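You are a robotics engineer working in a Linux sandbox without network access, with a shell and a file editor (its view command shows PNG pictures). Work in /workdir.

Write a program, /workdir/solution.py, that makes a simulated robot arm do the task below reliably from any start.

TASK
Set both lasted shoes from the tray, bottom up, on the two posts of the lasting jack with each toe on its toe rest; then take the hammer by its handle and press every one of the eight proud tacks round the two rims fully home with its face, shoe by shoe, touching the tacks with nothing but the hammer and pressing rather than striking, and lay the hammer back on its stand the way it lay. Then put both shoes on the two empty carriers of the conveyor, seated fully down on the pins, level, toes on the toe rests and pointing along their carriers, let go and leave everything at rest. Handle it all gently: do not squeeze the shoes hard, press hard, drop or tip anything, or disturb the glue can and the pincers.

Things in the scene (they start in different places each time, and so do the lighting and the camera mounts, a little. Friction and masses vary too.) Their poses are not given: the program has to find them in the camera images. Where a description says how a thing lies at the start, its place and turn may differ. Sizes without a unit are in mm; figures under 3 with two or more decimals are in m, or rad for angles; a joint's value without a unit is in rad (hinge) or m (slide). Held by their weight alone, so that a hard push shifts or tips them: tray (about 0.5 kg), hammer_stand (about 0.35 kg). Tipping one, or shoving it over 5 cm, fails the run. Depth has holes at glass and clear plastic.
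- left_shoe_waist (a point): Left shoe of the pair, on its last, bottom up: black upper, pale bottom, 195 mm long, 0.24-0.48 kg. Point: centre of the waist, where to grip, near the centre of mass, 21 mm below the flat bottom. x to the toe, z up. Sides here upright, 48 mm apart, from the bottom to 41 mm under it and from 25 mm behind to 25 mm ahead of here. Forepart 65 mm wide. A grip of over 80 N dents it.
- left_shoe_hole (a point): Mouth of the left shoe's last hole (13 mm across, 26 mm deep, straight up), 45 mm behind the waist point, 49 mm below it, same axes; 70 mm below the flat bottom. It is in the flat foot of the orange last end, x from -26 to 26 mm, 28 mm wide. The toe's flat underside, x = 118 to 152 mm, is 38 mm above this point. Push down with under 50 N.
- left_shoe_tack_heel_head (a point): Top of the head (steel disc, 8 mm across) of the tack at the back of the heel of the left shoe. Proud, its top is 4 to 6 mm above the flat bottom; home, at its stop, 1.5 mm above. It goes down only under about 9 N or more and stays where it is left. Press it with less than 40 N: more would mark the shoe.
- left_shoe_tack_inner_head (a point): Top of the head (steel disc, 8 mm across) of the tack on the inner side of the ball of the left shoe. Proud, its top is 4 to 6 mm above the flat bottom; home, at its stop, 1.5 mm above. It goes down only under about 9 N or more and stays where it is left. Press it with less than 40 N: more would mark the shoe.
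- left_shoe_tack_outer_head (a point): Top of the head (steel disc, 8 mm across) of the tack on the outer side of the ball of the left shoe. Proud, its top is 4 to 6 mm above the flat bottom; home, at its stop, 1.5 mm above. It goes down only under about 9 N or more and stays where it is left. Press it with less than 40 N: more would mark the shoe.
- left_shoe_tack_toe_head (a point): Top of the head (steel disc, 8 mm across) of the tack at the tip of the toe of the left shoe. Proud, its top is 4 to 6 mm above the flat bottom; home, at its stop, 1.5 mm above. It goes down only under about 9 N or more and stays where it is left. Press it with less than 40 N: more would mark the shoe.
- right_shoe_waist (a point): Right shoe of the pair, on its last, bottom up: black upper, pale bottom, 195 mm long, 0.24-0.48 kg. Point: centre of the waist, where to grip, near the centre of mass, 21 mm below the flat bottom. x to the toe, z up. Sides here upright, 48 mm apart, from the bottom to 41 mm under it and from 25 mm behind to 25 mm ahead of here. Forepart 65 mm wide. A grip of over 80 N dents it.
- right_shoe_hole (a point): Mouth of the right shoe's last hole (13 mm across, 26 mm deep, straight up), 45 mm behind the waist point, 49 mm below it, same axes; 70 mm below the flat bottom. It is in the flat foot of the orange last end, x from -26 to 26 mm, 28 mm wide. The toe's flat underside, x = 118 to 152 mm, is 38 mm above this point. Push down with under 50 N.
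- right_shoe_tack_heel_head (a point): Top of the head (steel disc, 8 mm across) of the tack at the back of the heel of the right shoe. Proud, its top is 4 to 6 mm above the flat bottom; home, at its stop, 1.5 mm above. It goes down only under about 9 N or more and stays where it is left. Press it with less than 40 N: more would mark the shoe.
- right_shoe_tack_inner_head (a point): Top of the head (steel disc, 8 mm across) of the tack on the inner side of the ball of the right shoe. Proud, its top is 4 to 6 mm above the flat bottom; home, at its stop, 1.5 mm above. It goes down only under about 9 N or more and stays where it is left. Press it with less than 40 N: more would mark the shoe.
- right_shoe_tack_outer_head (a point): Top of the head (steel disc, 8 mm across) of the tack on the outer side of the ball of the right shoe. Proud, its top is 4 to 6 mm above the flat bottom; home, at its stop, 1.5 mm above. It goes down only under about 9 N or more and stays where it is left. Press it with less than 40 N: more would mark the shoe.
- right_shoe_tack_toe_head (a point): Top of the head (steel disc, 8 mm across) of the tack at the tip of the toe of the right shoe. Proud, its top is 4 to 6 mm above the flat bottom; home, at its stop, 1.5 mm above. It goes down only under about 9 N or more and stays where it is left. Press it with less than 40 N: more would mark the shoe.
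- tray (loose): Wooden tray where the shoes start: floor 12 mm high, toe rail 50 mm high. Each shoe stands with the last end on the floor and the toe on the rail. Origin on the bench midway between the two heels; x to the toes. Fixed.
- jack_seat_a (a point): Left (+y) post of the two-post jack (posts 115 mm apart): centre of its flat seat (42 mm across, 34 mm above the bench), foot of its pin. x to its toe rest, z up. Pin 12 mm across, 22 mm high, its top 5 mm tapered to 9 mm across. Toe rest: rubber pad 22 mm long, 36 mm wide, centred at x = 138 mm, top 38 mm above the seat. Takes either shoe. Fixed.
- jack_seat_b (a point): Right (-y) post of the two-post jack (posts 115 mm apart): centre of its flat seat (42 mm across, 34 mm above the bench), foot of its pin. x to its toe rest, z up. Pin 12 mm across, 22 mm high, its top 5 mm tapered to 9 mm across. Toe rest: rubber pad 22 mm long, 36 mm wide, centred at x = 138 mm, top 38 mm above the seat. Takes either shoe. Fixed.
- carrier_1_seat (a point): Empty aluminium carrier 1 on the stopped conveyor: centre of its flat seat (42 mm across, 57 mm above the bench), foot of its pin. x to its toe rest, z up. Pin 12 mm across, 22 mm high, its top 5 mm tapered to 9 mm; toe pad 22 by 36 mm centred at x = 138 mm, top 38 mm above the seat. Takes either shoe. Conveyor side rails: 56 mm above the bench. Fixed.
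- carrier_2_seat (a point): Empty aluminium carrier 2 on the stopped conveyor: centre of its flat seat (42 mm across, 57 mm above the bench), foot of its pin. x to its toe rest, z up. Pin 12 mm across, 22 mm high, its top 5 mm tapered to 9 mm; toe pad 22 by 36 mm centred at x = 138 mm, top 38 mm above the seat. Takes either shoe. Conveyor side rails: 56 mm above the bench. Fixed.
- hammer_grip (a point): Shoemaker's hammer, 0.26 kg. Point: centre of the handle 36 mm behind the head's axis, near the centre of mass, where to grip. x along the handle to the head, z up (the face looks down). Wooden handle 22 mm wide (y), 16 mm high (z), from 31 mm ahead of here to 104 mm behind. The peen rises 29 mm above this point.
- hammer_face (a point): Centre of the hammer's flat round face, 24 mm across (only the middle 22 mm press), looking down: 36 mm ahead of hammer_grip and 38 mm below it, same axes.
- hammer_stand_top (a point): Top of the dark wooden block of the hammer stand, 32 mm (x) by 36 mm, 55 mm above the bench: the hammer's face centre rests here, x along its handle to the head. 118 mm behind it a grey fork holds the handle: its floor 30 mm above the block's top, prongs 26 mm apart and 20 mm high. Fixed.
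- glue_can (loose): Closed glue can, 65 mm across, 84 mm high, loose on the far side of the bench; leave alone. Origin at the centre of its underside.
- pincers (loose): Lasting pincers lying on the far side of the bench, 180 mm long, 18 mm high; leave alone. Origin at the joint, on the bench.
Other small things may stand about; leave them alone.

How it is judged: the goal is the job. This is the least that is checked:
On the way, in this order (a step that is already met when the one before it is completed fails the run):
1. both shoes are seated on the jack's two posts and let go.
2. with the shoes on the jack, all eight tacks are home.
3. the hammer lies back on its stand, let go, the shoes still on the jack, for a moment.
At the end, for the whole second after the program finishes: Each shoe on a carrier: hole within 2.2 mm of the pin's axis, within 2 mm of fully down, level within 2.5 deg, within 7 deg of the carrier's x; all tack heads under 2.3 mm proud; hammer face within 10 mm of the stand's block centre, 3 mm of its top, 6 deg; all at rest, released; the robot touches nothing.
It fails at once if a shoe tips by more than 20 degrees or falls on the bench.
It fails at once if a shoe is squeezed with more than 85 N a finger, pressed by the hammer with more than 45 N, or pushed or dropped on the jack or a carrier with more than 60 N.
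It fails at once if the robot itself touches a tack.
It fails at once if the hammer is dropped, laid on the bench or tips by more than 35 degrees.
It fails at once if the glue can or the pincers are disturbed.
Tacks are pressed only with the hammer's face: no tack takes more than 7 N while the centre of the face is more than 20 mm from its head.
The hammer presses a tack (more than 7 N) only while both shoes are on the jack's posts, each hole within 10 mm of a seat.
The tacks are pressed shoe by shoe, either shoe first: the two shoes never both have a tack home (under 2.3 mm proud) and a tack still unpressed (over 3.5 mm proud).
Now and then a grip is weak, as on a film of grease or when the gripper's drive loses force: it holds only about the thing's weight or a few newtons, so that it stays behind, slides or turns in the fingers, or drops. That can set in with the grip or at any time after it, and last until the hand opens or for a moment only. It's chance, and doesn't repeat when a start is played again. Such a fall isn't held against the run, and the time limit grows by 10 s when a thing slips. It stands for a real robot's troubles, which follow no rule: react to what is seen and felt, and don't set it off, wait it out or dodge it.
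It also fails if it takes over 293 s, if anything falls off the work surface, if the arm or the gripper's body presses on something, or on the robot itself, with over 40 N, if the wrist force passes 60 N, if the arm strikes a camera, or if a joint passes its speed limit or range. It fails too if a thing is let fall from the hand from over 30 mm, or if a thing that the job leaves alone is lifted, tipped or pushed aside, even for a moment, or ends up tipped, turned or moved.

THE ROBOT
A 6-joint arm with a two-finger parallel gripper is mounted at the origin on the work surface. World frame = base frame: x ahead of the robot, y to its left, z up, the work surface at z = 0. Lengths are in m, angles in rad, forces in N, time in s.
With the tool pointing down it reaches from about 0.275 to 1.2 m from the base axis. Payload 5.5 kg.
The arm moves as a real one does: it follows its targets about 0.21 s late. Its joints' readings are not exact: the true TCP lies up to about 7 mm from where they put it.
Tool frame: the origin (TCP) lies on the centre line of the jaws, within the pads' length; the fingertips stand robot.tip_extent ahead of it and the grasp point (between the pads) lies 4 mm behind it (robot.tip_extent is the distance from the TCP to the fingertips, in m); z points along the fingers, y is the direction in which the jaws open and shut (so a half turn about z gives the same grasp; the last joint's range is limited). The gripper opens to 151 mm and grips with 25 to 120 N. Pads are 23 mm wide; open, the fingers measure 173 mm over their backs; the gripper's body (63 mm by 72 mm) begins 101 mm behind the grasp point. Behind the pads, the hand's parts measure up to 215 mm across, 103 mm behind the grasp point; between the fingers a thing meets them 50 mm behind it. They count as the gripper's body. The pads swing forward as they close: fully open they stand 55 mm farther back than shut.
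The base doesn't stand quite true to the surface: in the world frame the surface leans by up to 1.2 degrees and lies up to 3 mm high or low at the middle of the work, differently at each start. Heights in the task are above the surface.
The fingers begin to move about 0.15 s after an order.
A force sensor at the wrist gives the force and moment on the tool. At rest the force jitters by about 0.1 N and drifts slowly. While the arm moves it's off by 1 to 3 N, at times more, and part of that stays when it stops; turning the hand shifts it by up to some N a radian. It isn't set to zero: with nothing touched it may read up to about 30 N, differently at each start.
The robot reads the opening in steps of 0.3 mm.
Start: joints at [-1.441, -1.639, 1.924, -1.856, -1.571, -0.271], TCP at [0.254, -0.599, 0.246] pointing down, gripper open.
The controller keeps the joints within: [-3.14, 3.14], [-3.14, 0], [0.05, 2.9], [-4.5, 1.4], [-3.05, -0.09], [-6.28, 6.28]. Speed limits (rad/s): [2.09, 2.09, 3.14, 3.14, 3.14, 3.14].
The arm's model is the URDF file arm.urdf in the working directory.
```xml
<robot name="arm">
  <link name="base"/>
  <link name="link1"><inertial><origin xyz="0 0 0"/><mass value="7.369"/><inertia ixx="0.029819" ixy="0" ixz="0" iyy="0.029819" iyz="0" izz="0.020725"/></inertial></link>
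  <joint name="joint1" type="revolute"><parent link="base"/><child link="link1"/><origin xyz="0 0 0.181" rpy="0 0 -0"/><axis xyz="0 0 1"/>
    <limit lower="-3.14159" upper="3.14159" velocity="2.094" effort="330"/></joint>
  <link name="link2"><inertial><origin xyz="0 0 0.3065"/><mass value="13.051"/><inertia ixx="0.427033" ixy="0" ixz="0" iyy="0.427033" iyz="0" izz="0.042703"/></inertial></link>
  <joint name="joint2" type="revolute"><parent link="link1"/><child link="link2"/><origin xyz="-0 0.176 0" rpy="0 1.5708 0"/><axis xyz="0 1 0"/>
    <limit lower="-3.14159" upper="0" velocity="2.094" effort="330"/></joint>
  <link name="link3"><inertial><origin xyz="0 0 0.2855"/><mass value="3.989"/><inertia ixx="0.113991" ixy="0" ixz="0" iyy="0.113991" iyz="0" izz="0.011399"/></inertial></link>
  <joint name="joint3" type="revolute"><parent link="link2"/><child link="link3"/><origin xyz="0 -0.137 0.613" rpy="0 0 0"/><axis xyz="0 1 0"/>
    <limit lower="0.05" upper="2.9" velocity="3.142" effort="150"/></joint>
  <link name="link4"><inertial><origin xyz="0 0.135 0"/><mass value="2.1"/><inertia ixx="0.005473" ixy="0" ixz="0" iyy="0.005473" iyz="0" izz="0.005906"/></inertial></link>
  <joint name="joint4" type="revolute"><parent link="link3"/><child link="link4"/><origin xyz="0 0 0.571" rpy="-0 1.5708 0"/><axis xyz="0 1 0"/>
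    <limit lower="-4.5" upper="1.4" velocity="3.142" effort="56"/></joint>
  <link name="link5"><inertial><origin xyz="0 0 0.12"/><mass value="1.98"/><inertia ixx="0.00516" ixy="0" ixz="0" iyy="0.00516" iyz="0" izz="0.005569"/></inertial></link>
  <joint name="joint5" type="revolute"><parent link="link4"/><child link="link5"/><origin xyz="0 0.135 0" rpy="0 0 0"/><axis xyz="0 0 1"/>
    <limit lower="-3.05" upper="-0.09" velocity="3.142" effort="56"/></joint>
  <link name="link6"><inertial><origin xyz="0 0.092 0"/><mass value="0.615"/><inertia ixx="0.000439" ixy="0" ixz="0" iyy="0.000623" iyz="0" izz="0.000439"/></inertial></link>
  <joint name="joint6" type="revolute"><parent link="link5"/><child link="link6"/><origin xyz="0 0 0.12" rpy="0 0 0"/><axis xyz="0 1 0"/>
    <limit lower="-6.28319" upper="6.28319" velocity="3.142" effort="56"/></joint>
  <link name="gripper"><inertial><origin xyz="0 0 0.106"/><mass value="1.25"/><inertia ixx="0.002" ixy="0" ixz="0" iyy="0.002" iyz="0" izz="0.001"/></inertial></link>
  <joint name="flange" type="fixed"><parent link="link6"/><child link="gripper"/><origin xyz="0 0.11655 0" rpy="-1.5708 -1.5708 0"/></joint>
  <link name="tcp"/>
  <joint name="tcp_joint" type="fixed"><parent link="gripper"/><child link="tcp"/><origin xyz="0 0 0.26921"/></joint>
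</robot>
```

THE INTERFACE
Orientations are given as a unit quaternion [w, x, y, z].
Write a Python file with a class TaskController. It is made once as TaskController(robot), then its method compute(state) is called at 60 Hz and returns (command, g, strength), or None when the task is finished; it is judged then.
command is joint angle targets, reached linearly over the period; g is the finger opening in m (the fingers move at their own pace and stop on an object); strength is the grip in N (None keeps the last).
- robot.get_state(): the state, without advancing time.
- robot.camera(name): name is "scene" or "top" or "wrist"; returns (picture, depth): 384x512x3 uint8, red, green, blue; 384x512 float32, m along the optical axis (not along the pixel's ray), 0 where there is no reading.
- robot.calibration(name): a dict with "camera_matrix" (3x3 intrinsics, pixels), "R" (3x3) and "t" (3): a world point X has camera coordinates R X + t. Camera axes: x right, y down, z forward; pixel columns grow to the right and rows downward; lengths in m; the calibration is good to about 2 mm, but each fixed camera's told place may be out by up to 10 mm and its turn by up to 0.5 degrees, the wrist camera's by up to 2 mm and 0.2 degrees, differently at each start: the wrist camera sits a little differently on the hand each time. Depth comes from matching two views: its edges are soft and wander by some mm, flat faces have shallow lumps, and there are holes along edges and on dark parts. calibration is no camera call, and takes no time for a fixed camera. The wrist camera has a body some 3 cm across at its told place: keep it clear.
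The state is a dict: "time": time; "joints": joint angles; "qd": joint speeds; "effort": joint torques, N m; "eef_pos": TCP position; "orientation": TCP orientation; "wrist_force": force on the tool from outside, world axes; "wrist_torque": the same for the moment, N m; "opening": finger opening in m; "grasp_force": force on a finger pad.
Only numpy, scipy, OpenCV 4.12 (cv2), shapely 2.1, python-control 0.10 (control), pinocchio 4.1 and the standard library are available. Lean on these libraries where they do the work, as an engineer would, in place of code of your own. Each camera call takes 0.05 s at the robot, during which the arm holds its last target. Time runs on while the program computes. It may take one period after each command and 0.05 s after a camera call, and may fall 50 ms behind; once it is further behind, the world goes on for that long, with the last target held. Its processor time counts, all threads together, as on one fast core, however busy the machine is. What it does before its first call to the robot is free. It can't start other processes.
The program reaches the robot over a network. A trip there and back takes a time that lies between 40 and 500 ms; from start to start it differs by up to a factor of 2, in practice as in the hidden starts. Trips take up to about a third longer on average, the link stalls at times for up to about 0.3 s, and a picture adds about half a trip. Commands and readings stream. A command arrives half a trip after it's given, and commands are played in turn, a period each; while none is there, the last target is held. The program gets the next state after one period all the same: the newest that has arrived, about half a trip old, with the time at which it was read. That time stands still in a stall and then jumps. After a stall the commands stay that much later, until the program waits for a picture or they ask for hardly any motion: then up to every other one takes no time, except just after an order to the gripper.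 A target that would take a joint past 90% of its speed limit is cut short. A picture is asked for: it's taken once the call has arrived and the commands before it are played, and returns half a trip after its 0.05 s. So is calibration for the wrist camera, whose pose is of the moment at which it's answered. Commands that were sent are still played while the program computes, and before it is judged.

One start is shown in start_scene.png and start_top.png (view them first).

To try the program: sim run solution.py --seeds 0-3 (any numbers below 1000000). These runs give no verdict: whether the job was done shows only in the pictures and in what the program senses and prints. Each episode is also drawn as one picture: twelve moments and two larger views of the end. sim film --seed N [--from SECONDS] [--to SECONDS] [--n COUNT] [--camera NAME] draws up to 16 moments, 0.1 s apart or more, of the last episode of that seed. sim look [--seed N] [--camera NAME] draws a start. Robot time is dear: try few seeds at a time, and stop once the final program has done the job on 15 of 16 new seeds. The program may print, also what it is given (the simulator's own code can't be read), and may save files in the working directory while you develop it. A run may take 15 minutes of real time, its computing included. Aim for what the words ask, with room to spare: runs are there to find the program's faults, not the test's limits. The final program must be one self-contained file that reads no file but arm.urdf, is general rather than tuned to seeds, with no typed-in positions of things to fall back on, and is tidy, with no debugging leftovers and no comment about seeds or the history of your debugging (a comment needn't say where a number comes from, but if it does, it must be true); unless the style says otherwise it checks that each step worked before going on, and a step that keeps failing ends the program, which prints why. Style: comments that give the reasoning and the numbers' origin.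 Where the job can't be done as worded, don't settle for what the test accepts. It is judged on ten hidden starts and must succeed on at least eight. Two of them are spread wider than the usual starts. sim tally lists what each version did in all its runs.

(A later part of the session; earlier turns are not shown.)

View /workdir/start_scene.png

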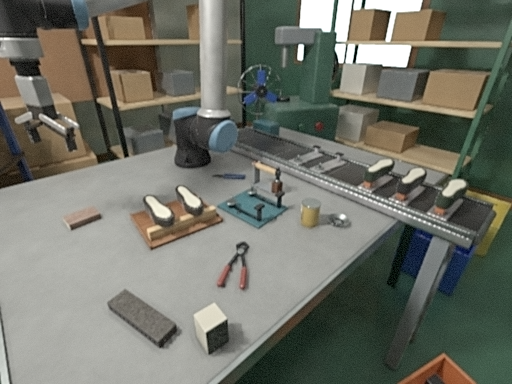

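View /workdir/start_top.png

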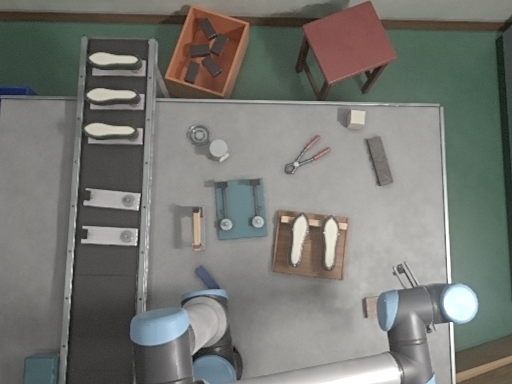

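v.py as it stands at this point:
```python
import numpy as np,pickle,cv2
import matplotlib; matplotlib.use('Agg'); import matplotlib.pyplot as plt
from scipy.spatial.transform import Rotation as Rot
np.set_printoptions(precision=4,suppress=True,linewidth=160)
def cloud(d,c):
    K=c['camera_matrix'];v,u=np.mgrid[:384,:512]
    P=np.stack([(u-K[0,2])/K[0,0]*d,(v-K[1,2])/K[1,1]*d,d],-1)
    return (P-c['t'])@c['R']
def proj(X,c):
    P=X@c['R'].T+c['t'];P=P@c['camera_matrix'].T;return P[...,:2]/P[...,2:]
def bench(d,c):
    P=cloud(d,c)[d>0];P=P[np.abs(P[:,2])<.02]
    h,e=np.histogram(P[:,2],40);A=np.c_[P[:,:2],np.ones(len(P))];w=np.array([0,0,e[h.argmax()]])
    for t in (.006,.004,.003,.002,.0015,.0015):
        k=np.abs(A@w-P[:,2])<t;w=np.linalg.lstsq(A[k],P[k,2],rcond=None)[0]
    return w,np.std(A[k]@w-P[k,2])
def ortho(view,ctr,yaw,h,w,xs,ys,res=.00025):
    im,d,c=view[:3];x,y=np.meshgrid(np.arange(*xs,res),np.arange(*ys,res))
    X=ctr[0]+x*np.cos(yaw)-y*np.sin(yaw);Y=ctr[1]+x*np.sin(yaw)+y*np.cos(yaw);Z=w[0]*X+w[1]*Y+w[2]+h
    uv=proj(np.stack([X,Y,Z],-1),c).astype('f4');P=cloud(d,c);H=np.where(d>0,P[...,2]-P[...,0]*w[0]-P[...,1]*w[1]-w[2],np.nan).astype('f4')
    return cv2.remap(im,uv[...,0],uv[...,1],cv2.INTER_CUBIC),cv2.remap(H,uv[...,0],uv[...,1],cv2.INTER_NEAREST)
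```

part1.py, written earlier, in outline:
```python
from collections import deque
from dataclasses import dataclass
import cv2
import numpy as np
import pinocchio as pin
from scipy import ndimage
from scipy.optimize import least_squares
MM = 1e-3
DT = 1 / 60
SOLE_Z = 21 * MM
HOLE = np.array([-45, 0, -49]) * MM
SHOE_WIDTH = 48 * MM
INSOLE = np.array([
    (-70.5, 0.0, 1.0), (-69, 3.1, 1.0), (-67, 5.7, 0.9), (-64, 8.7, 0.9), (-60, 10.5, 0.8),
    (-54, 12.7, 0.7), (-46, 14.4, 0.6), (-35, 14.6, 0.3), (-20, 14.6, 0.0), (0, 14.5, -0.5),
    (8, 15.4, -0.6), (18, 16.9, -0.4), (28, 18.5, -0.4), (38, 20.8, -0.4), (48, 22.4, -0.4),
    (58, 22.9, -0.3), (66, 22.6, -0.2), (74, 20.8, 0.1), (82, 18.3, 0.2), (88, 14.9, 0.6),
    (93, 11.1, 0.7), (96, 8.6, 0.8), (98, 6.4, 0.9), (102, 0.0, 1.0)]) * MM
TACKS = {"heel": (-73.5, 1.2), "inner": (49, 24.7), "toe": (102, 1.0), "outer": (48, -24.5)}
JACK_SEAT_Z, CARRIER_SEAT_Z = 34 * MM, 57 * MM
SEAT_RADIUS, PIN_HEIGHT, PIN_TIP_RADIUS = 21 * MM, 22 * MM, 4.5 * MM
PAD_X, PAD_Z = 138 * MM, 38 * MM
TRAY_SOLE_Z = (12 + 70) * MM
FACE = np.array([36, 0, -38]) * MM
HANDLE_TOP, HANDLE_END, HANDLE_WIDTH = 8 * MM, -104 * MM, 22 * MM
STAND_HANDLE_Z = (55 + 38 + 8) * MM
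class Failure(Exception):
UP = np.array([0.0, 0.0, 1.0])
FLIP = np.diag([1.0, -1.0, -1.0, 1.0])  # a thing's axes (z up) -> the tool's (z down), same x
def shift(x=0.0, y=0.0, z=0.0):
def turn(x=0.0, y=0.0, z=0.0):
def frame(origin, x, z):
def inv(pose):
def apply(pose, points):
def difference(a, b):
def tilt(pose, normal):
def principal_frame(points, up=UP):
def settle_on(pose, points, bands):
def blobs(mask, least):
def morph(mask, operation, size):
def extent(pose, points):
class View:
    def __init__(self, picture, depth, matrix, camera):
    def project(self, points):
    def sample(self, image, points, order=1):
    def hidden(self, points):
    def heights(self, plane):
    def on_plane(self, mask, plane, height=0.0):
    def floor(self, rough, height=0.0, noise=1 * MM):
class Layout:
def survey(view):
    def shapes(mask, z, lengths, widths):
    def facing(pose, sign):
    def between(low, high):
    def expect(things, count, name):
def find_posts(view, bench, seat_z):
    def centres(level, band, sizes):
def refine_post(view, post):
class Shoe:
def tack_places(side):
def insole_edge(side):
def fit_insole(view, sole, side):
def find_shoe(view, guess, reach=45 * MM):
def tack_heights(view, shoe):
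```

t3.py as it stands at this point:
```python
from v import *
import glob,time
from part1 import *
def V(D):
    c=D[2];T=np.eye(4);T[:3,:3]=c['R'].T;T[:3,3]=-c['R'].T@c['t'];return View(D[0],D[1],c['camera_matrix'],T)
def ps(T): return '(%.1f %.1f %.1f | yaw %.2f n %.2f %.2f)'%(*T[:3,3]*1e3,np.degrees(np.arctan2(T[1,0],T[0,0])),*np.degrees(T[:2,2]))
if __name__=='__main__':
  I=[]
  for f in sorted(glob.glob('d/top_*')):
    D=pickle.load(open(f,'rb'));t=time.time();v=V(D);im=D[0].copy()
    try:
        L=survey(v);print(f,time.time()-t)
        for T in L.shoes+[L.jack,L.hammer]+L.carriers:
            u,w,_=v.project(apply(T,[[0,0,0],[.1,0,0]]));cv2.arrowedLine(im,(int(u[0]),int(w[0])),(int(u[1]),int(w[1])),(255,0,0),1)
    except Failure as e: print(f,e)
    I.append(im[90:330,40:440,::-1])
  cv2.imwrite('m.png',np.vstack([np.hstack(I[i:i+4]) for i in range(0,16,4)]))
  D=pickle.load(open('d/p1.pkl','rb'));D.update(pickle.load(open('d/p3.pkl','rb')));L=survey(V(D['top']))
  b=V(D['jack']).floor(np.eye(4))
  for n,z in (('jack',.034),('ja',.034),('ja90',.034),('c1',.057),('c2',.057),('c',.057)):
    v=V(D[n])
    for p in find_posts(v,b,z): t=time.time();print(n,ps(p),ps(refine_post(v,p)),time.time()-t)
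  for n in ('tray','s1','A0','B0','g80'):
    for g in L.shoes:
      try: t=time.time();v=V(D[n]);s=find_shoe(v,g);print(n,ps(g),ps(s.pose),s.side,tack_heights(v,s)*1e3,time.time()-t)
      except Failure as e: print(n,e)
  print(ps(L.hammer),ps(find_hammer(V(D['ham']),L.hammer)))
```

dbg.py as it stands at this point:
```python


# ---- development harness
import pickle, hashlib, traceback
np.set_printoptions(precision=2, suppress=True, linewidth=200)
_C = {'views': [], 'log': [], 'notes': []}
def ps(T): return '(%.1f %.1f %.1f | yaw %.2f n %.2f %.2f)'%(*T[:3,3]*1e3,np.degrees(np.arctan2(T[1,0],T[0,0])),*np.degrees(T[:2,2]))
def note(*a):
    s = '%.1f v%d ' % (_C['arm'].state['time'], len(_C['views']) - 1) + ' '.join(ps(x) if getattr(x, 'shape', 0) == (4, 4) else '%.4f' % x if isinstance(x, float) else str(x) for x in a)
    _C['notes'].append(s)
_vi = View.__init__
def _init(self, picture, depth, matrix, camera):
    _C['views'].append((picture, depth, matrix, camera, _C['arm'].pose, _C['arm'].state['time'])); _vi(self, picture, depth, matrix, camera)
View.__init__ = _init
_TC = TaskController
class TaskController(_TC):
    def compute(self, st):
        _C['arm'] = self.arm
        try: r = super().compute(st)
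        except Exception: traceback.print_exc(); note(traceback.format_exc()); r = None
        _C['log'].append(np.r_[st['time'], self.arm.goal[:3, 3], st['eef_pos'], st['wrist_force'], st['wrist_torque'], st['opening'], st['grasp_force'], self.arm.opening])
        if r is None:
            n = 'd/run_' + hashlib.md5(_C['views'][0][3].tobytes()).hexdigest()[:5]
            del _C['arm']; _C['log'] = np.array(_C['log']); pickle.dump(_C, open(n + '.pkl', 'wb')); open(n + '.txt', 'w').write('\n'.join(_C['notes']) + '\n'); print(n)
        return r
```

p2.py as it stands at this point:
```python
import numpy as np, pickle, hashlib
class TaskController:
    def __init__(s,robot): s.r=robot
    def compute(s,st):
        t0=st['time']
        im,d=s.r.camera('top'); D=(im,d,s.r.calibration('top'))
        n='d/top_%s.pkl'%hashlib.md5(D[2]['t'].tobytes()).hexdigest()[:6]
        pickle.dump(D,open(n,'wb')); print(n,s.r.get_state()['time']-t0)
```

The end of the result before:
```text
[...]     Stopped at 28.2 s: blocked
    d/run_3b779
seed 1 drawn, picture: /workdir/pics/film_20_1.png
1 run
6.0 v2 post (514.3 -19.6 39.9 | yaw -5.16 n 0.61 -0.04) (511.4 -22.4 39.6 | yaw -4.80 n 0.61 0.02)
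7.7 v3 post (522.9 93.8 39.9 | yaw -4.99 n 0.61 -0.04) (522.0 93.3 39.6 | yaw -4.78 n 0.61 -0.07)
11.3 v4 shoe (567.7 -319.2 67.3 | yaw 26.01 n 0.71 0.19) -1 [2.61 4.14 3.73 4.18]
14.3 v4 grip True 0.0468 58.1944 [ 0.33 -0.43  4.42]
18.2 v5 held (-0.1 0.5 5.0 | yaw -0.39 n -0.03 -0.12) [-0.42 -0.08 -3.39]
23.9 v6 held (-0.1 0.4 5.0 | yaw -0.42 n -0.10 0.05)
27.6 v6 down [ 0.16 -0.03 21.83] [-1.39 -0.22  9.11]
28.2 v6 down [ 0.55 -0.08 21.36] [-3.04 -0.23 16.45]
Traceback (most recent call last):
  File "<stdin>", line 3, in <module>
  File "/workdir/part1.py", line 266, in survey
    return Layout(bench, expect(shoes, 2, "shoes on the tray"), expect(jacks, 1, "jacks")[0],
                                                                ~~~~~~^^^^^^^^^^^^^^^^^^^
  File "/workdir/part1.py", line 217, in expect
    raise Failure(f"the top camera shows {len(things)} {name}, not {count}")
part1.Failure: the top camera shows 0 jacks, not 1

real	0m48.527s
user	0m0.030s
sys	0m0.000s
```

```bash
cd /workdir; cat > u.py <<'E'
from v import *
import glob,time,sys
from part1 import *
def ps(T): return '(%.1f %.1f %.1f | yaw %.2f n %.2f %.2f)'%(*T[:3,3]*1e3,np.degrees(np.arctan2(T[1,0],T[0,0])),*np.degrees(T[:2,2]))
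def load(n): return pickle.load(open('d/run_%s.pkl'%n,'rb'))
def W(C,i): return View(*C['views'][i][:4])
def rect(v,T,xs,ys,res=.0002):
    X,Y=np.meshgrid(np.arange(*xs,res),np.arange(*ys,res));u,w,_=v.project(apply(T,np.dstack([X,Y,0*X])))
    return cv2.remap(v.rgb.astype('u1'),u.astype('f4'),w.astype('f4'),cv2.INTER_CUBIC),np.array([*xs,*ys])*1e3
def plog(C,t0,t1,out='m2.png'):
    L=C['log'];L=L[(L[:,0]>t0)&(L[:,0]<t1)];f,a=plt.subplots(5,1,figsize=(18,13),sharex=True);t=L[:,0]
    a[0].plot(t,L[:,3]*1e3,t,L[:,6]*1e3);a[1].plot(t,(L[:,4:6]-L[:,1:3]).clip(-.002,.002)*1e3);a[2].plot(t,L[:,7:10]-L[0,7:10]);a[3].plot(t,L[:,10:13]-L[0,10:13]);a[4].plot(t,L[:,13]*1e3,t,L[:,14],t,L[:,15]*1e3)
    for x in a:x.grid()
    plt.tight_layout();plt.savefig(out,dpi=80)
E
python - <<'E'
from u import *
C=load('3b779');plog(C,24,29)
f,a=plt.subplots(2,3,figsize=(20,12));a=a.flat
v=W(C,3);b=v.floor(np.eye(4));p=[p for p in find_posts(v,b,.034) if p[1,3]>.05][0];p=refine_post(v,p)
th=np.linspace(0,6.3,60)
for k,(z,r) in enumerate(((0,21),(.022,4.5))):
    I,e=rect(v,p@shift(z=z),(-.03,.03),(-.03,.03));a[k].imshow(I,extent=e,origin='lower');a[k].plot(r*np.cos(th),r*np.sin(th),'r',lw=.6)
a[2].imshow(C['views'][6][0])
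v=W(C,6);s=find_shoe(v,C['views'][6][4]@inv(shift(z=-.006)@FLIP));I,e=rect(v,s.pose@shift(z=SOLE_Z),(-.03,.12),(-.04,.04));a[3].imshow(I,extent=e,origin='lower');a[3].plot(*insole_edge(s.side)[0].T[:2]*1e3,'r.',ms=2)
for k,n in enumerate(('9bc0fe','e47e9e')):
    D=pickle.load(open('d/top_%s.pkl'%n,'rb'));im=D[0].astype('f4');a[4+k].imshow((im[...,1]/im[...,0])[100:280,120:300],vmin=1,vmax=1.5)
plt.tight_layout();plt.savefig('m.png',dpi=80)
E
```

View /workdir/m.png

View /workdir/m2.png

```text
<stdin>:11: RuntimeWarning: divide by zero encountered in divide
```

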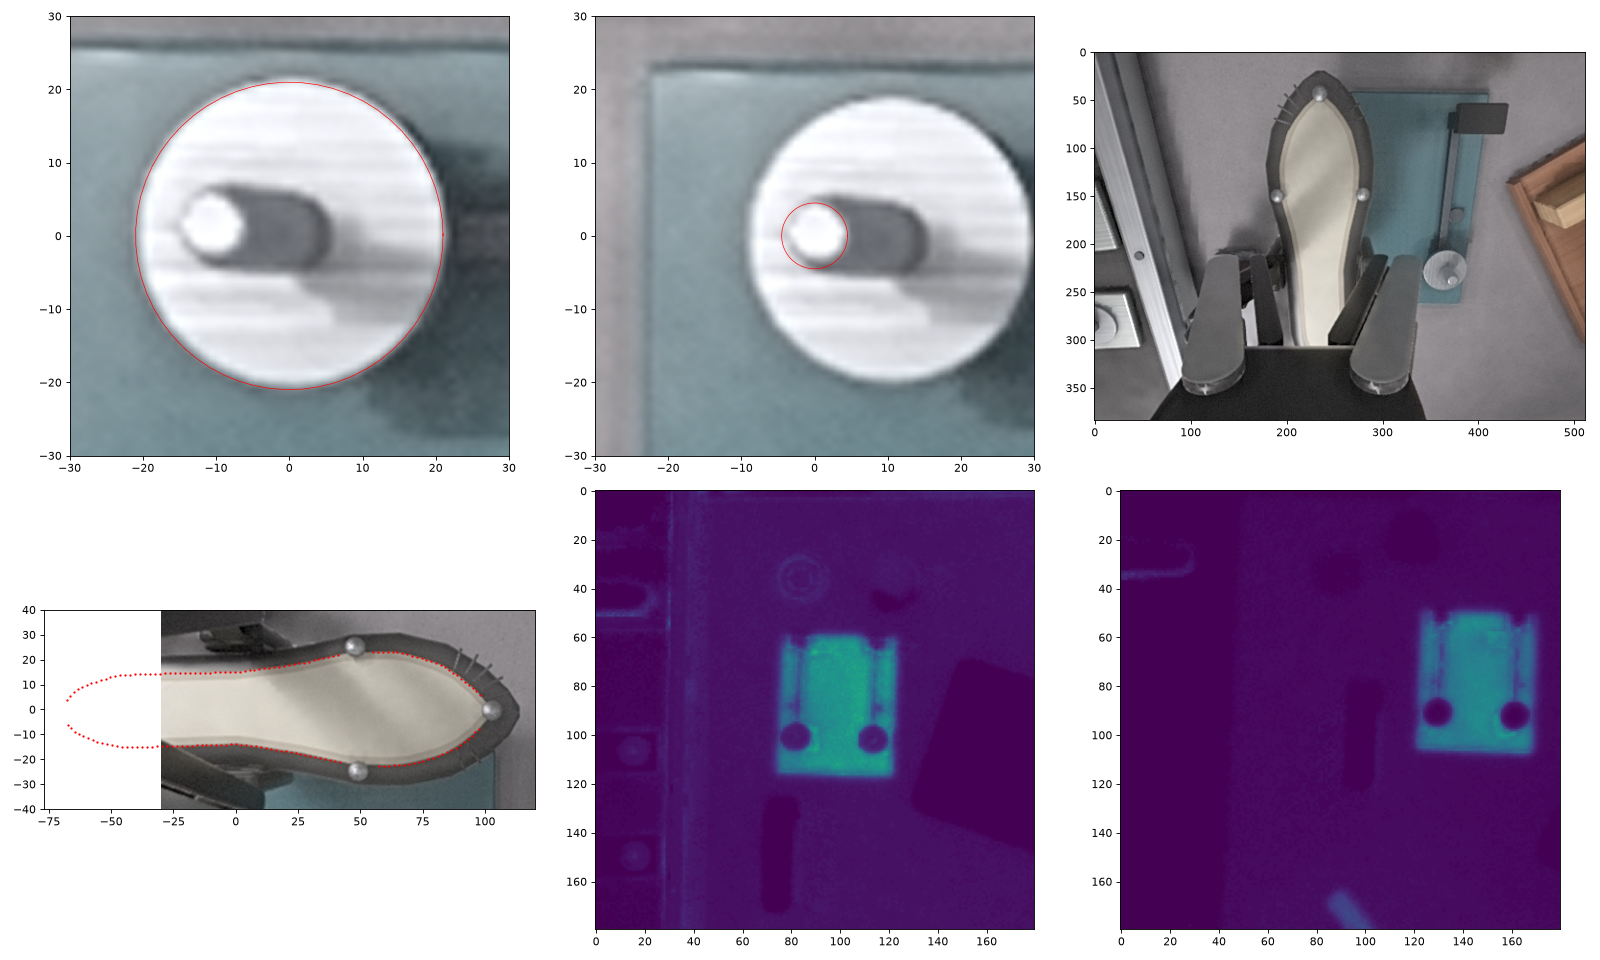

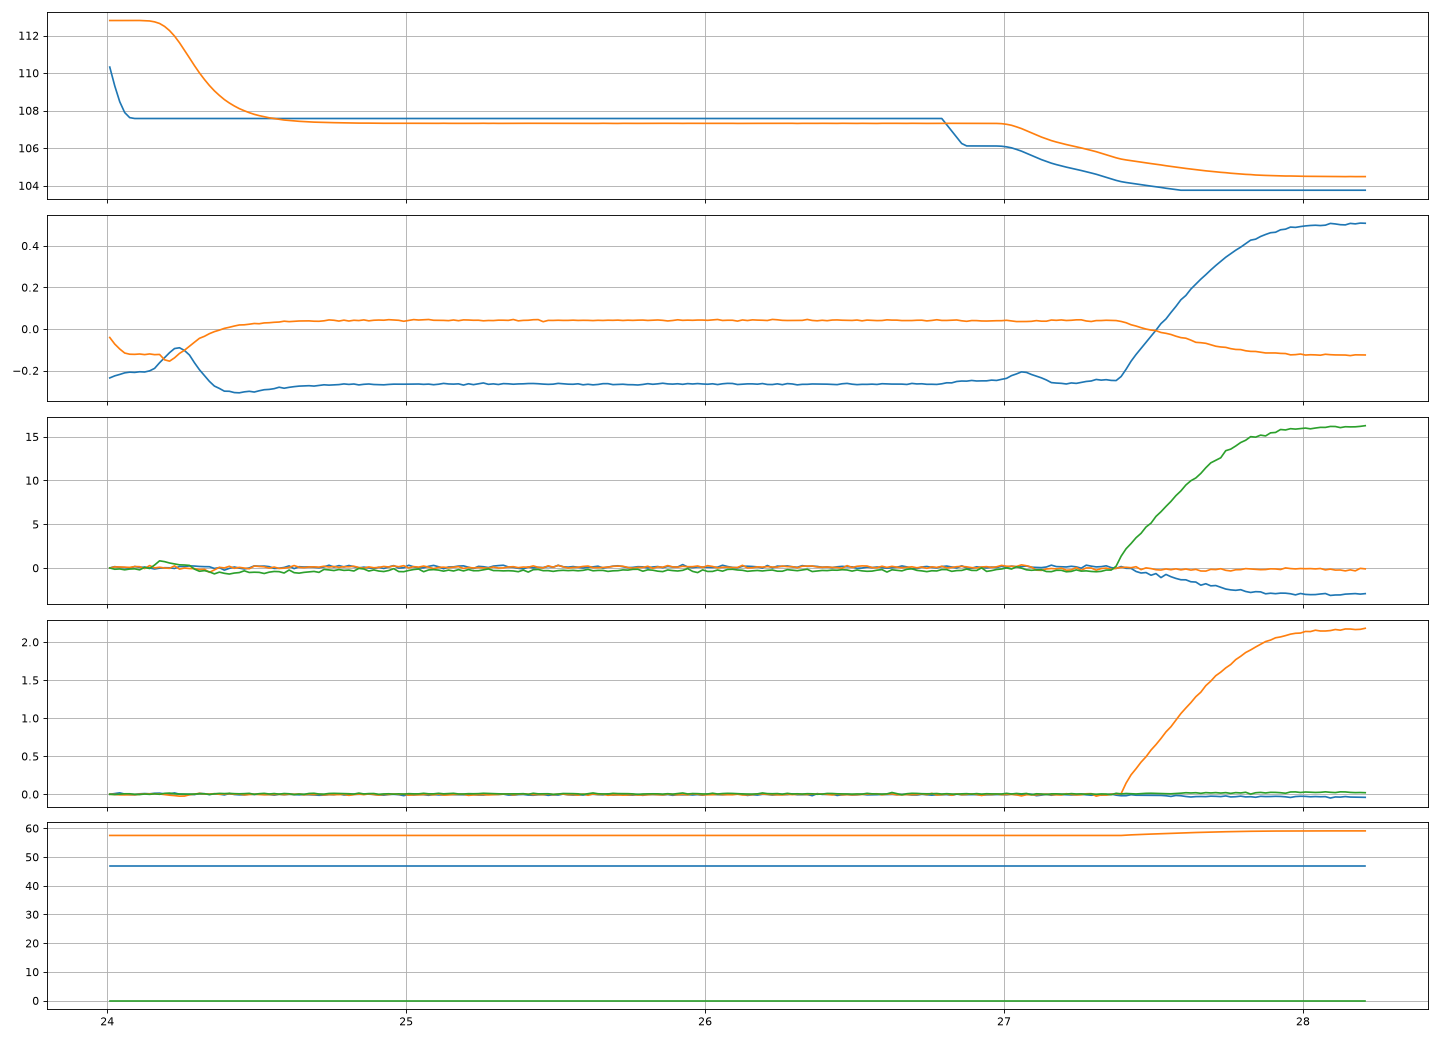

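```bash
cd /workdir; python - <<'E'
from u import *
from t3 import V
D=pickle.load(open('d/p3.pkl','rb'))
g=shift(.568,-.319,.0673)@turn(z=np.radians(26))
s=find_shoe(V(D['B0']),g);v=V(D['side']);print(ps(s.pose))
sole=s.pose@shift(z=SOLE_Z)
L=apply(inv(sole),v.points);m=v.valid&(np.abs(L[...,1])<.012)&(np.abs(L[...,0]-.02)<.06)&(np.abs(L[...,2])<.01)
sole=settle_on(sole,v.points[m],(.006,.003));print(ps(sole))
for i in range(2): sole,miss=fit_insole(v,sole,s.side);print(ps(sole),miss)
f,a=plt.subplots(3,1,figsize=(16,16))
I,e=rect(v,sole@shift(y=-.014)@turn(x=np.pi/2),(-.09,.12),(-.085,0));a[0].imshow(np.clip(I*2.,0,255).astype('u1'),extent=e,origin='lower')
I,e=rect(v,sole,(-.09,.12),(-.04,.04));a[1].imshow(I,extent=e,origin='lower');a[1].plot(*insole_edge(s.side)[0].T[:2]*1e3,'r.',ms=2)
L=apply(inv(sole),v.points);m=v.valid&(np.abs(L[...,1])<.04)&(L[...,2]<-.045)&(L[...,2]>-.068)&(np.abs(L[...,0]+.04)<.05)
a[2].scatter(*L[m].T[:2]*1e3,c=np.clip(v.rgb[m]/128,0,1));a[2].set_aspect(1)
for x in a:x.set_xticks(range(-90,120,10));x.grid(alpha=.3)
print(apply(inv(sole),v.camera[:3,3]))
plt.tight_layout();plt.savefig('m.png',dpi=90)
E
```

View /workdir/m.png

```text
(567.8 -319.4 67.2 | yaw 26.00 n 0.65 0.19)
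(568.0 -319.3 86.5 | yaw 26.00 n 0.15 1.24)
(569.5 -320.8 86.6 | yaw 25.94 n 0.15 1.24) 0.0005330895068506768
(569.6 -320.8 86.6 | yaw 25.95 n 0.15 1.24) 0.0005246694558841029
[-0.0578 -0.322   0.1734]
```

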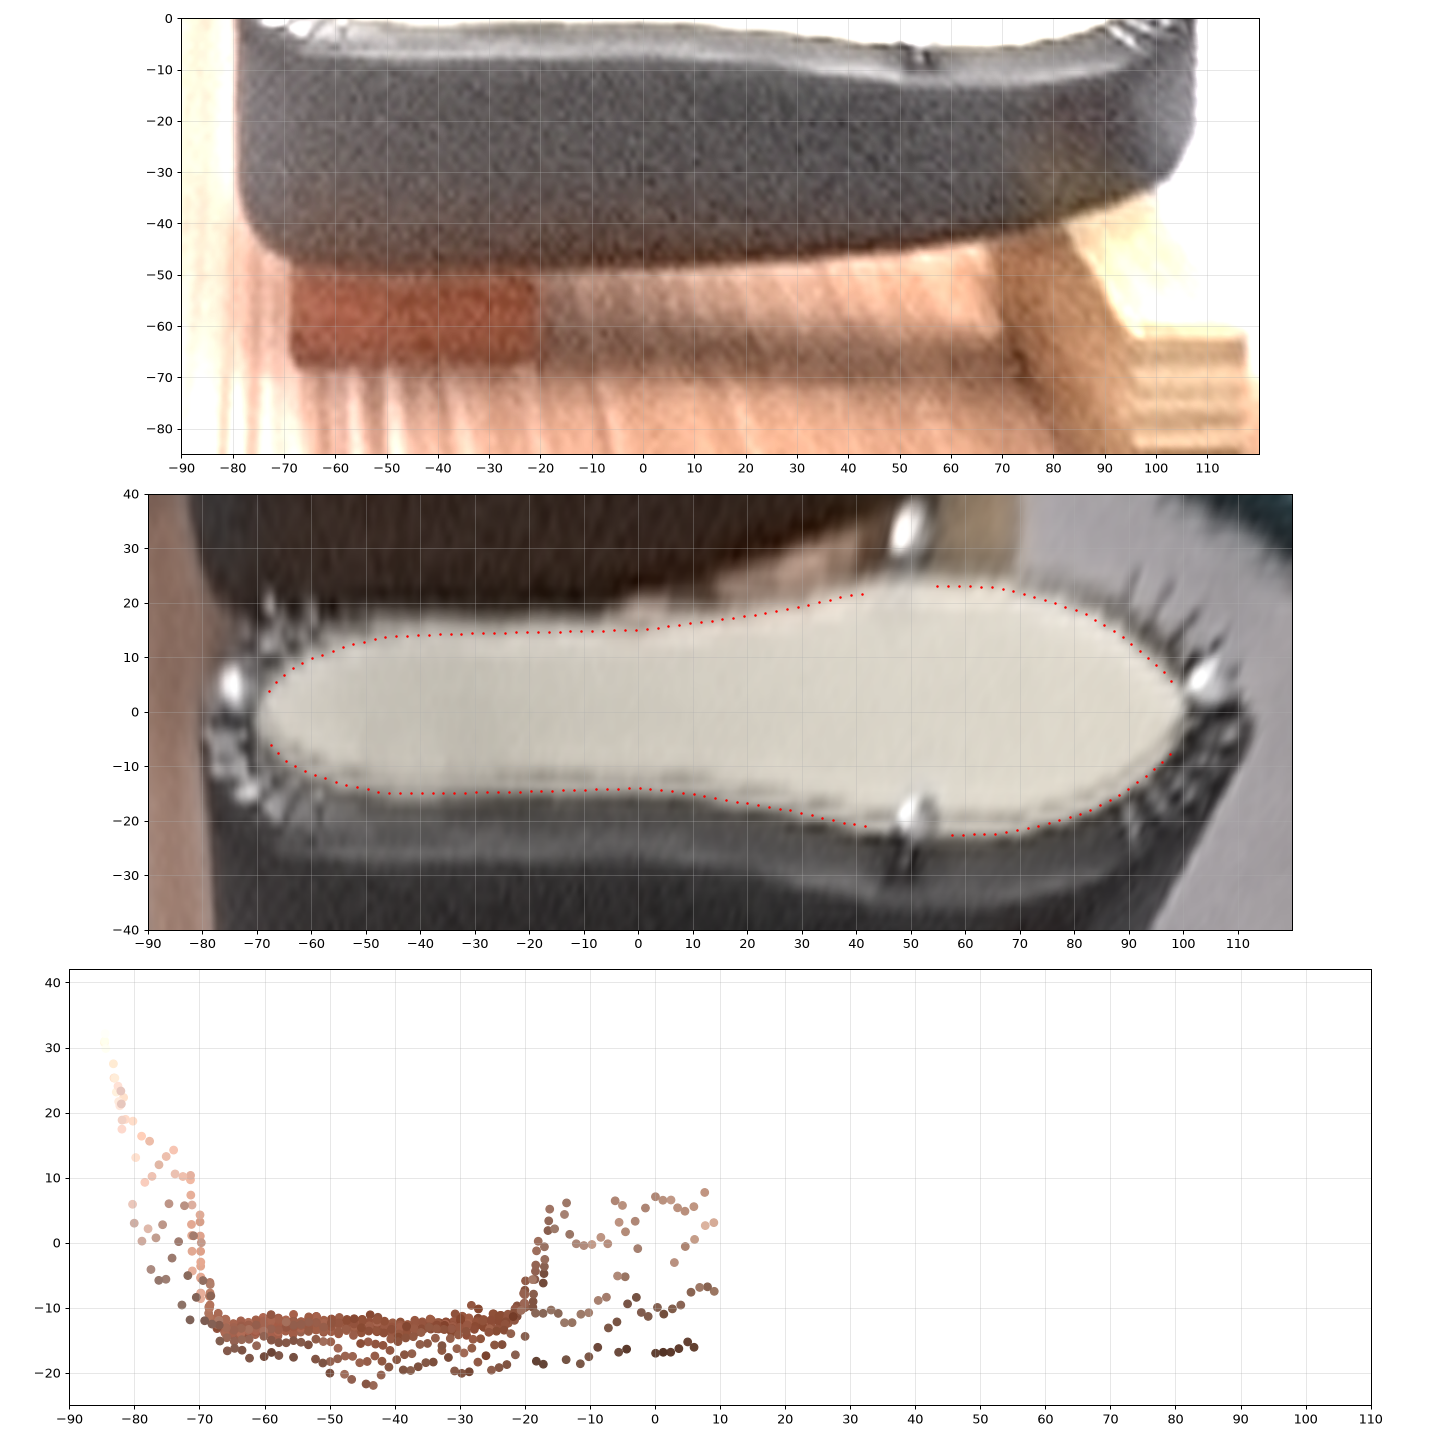

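```bash
cd /workdir; python - <<'E'
from u import *
C=load('3b779');b=W(C,1).floor(np.eye(4))
for i in (1,2,3,6):
    v=W(C,i);print(i,ps(C['views'][i][4]@FLIP),ps(v.floor(b)))
    for g in (shift(.5114,-.0224,.0396),shift(.522,.0933,.0396)):
        g=frame(g[:3,3],[1,-.084,0],b[:3,2])
        try: print('   ',ps(refine_post(v,g)))
        except Failure as e: print(e)
f,a=plt.subplots(2,2,figsize=(14,14));th=np.linspace(0,6.3,60)
g=frame([.5114,-.0224,.0396],[1,-.084,0],b[:3,2])
for ax,i in zip(a.flat,(1,2,3,6)):
    I,e=rect(W(C,i),g,(-.04,.04),(-.04,.04));ax.imshow(I,extent=e,origin='lower');ax.plot(21*np.cos(th),21*np.sin(th),'r',lw=.6)
plt.tight_layout();plt.savefig('m.png',dpi=70)
E
```

View /workdir/m.png

```text
1 (529.3 50.8 267.2 | yaw -4.83 n 1.14 -0.39) (0.0 -0.0 11.9 | yaw 0.00 n 0.61 -0.04)
    (512.2 -20.5 40.3 | yaw -4.77 n 0.61 -0.04)
    (521.8 93.3 40.5 | yaw -4.80 n 0.61 -0.04)
2 (559.9 -23.7 112.4 | yaw -5.16 n 0.61 -0.04) (-0.0 0.0 11.1 | yaw 0.00 n 0.61 0.02)
    (511.4 -22.4 39.7 | yaw -4.78 n 0.61 -0.04)
    (521.5 92.1 39.6 | yaw -5.67 n 0.61 -0.04)
3 (568.5 89.8 112.4 | yaw -4.99 n 0.61 -0.04) (-0.0 0.0 11.0 | yaw 0.00 n 0.61 -0.07)
    (512.6 -20.5 39.4 | yaw -4.39 n 0.61 -0.04)
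    (522.0 93.3 39.5 | yaw -4.79 n 0.61 -0.04)
6 (567.5 88.9 112.8 | yaw -4.38 n 0.69 0.05) (-0.0 0.0 10.9 | yaw 0.00 n 0.61 -0.06)
    (512.5 -20.7 39.4 | yaw -4.32 n 0.61 -0.04)
a post's seat is not to be seen
```

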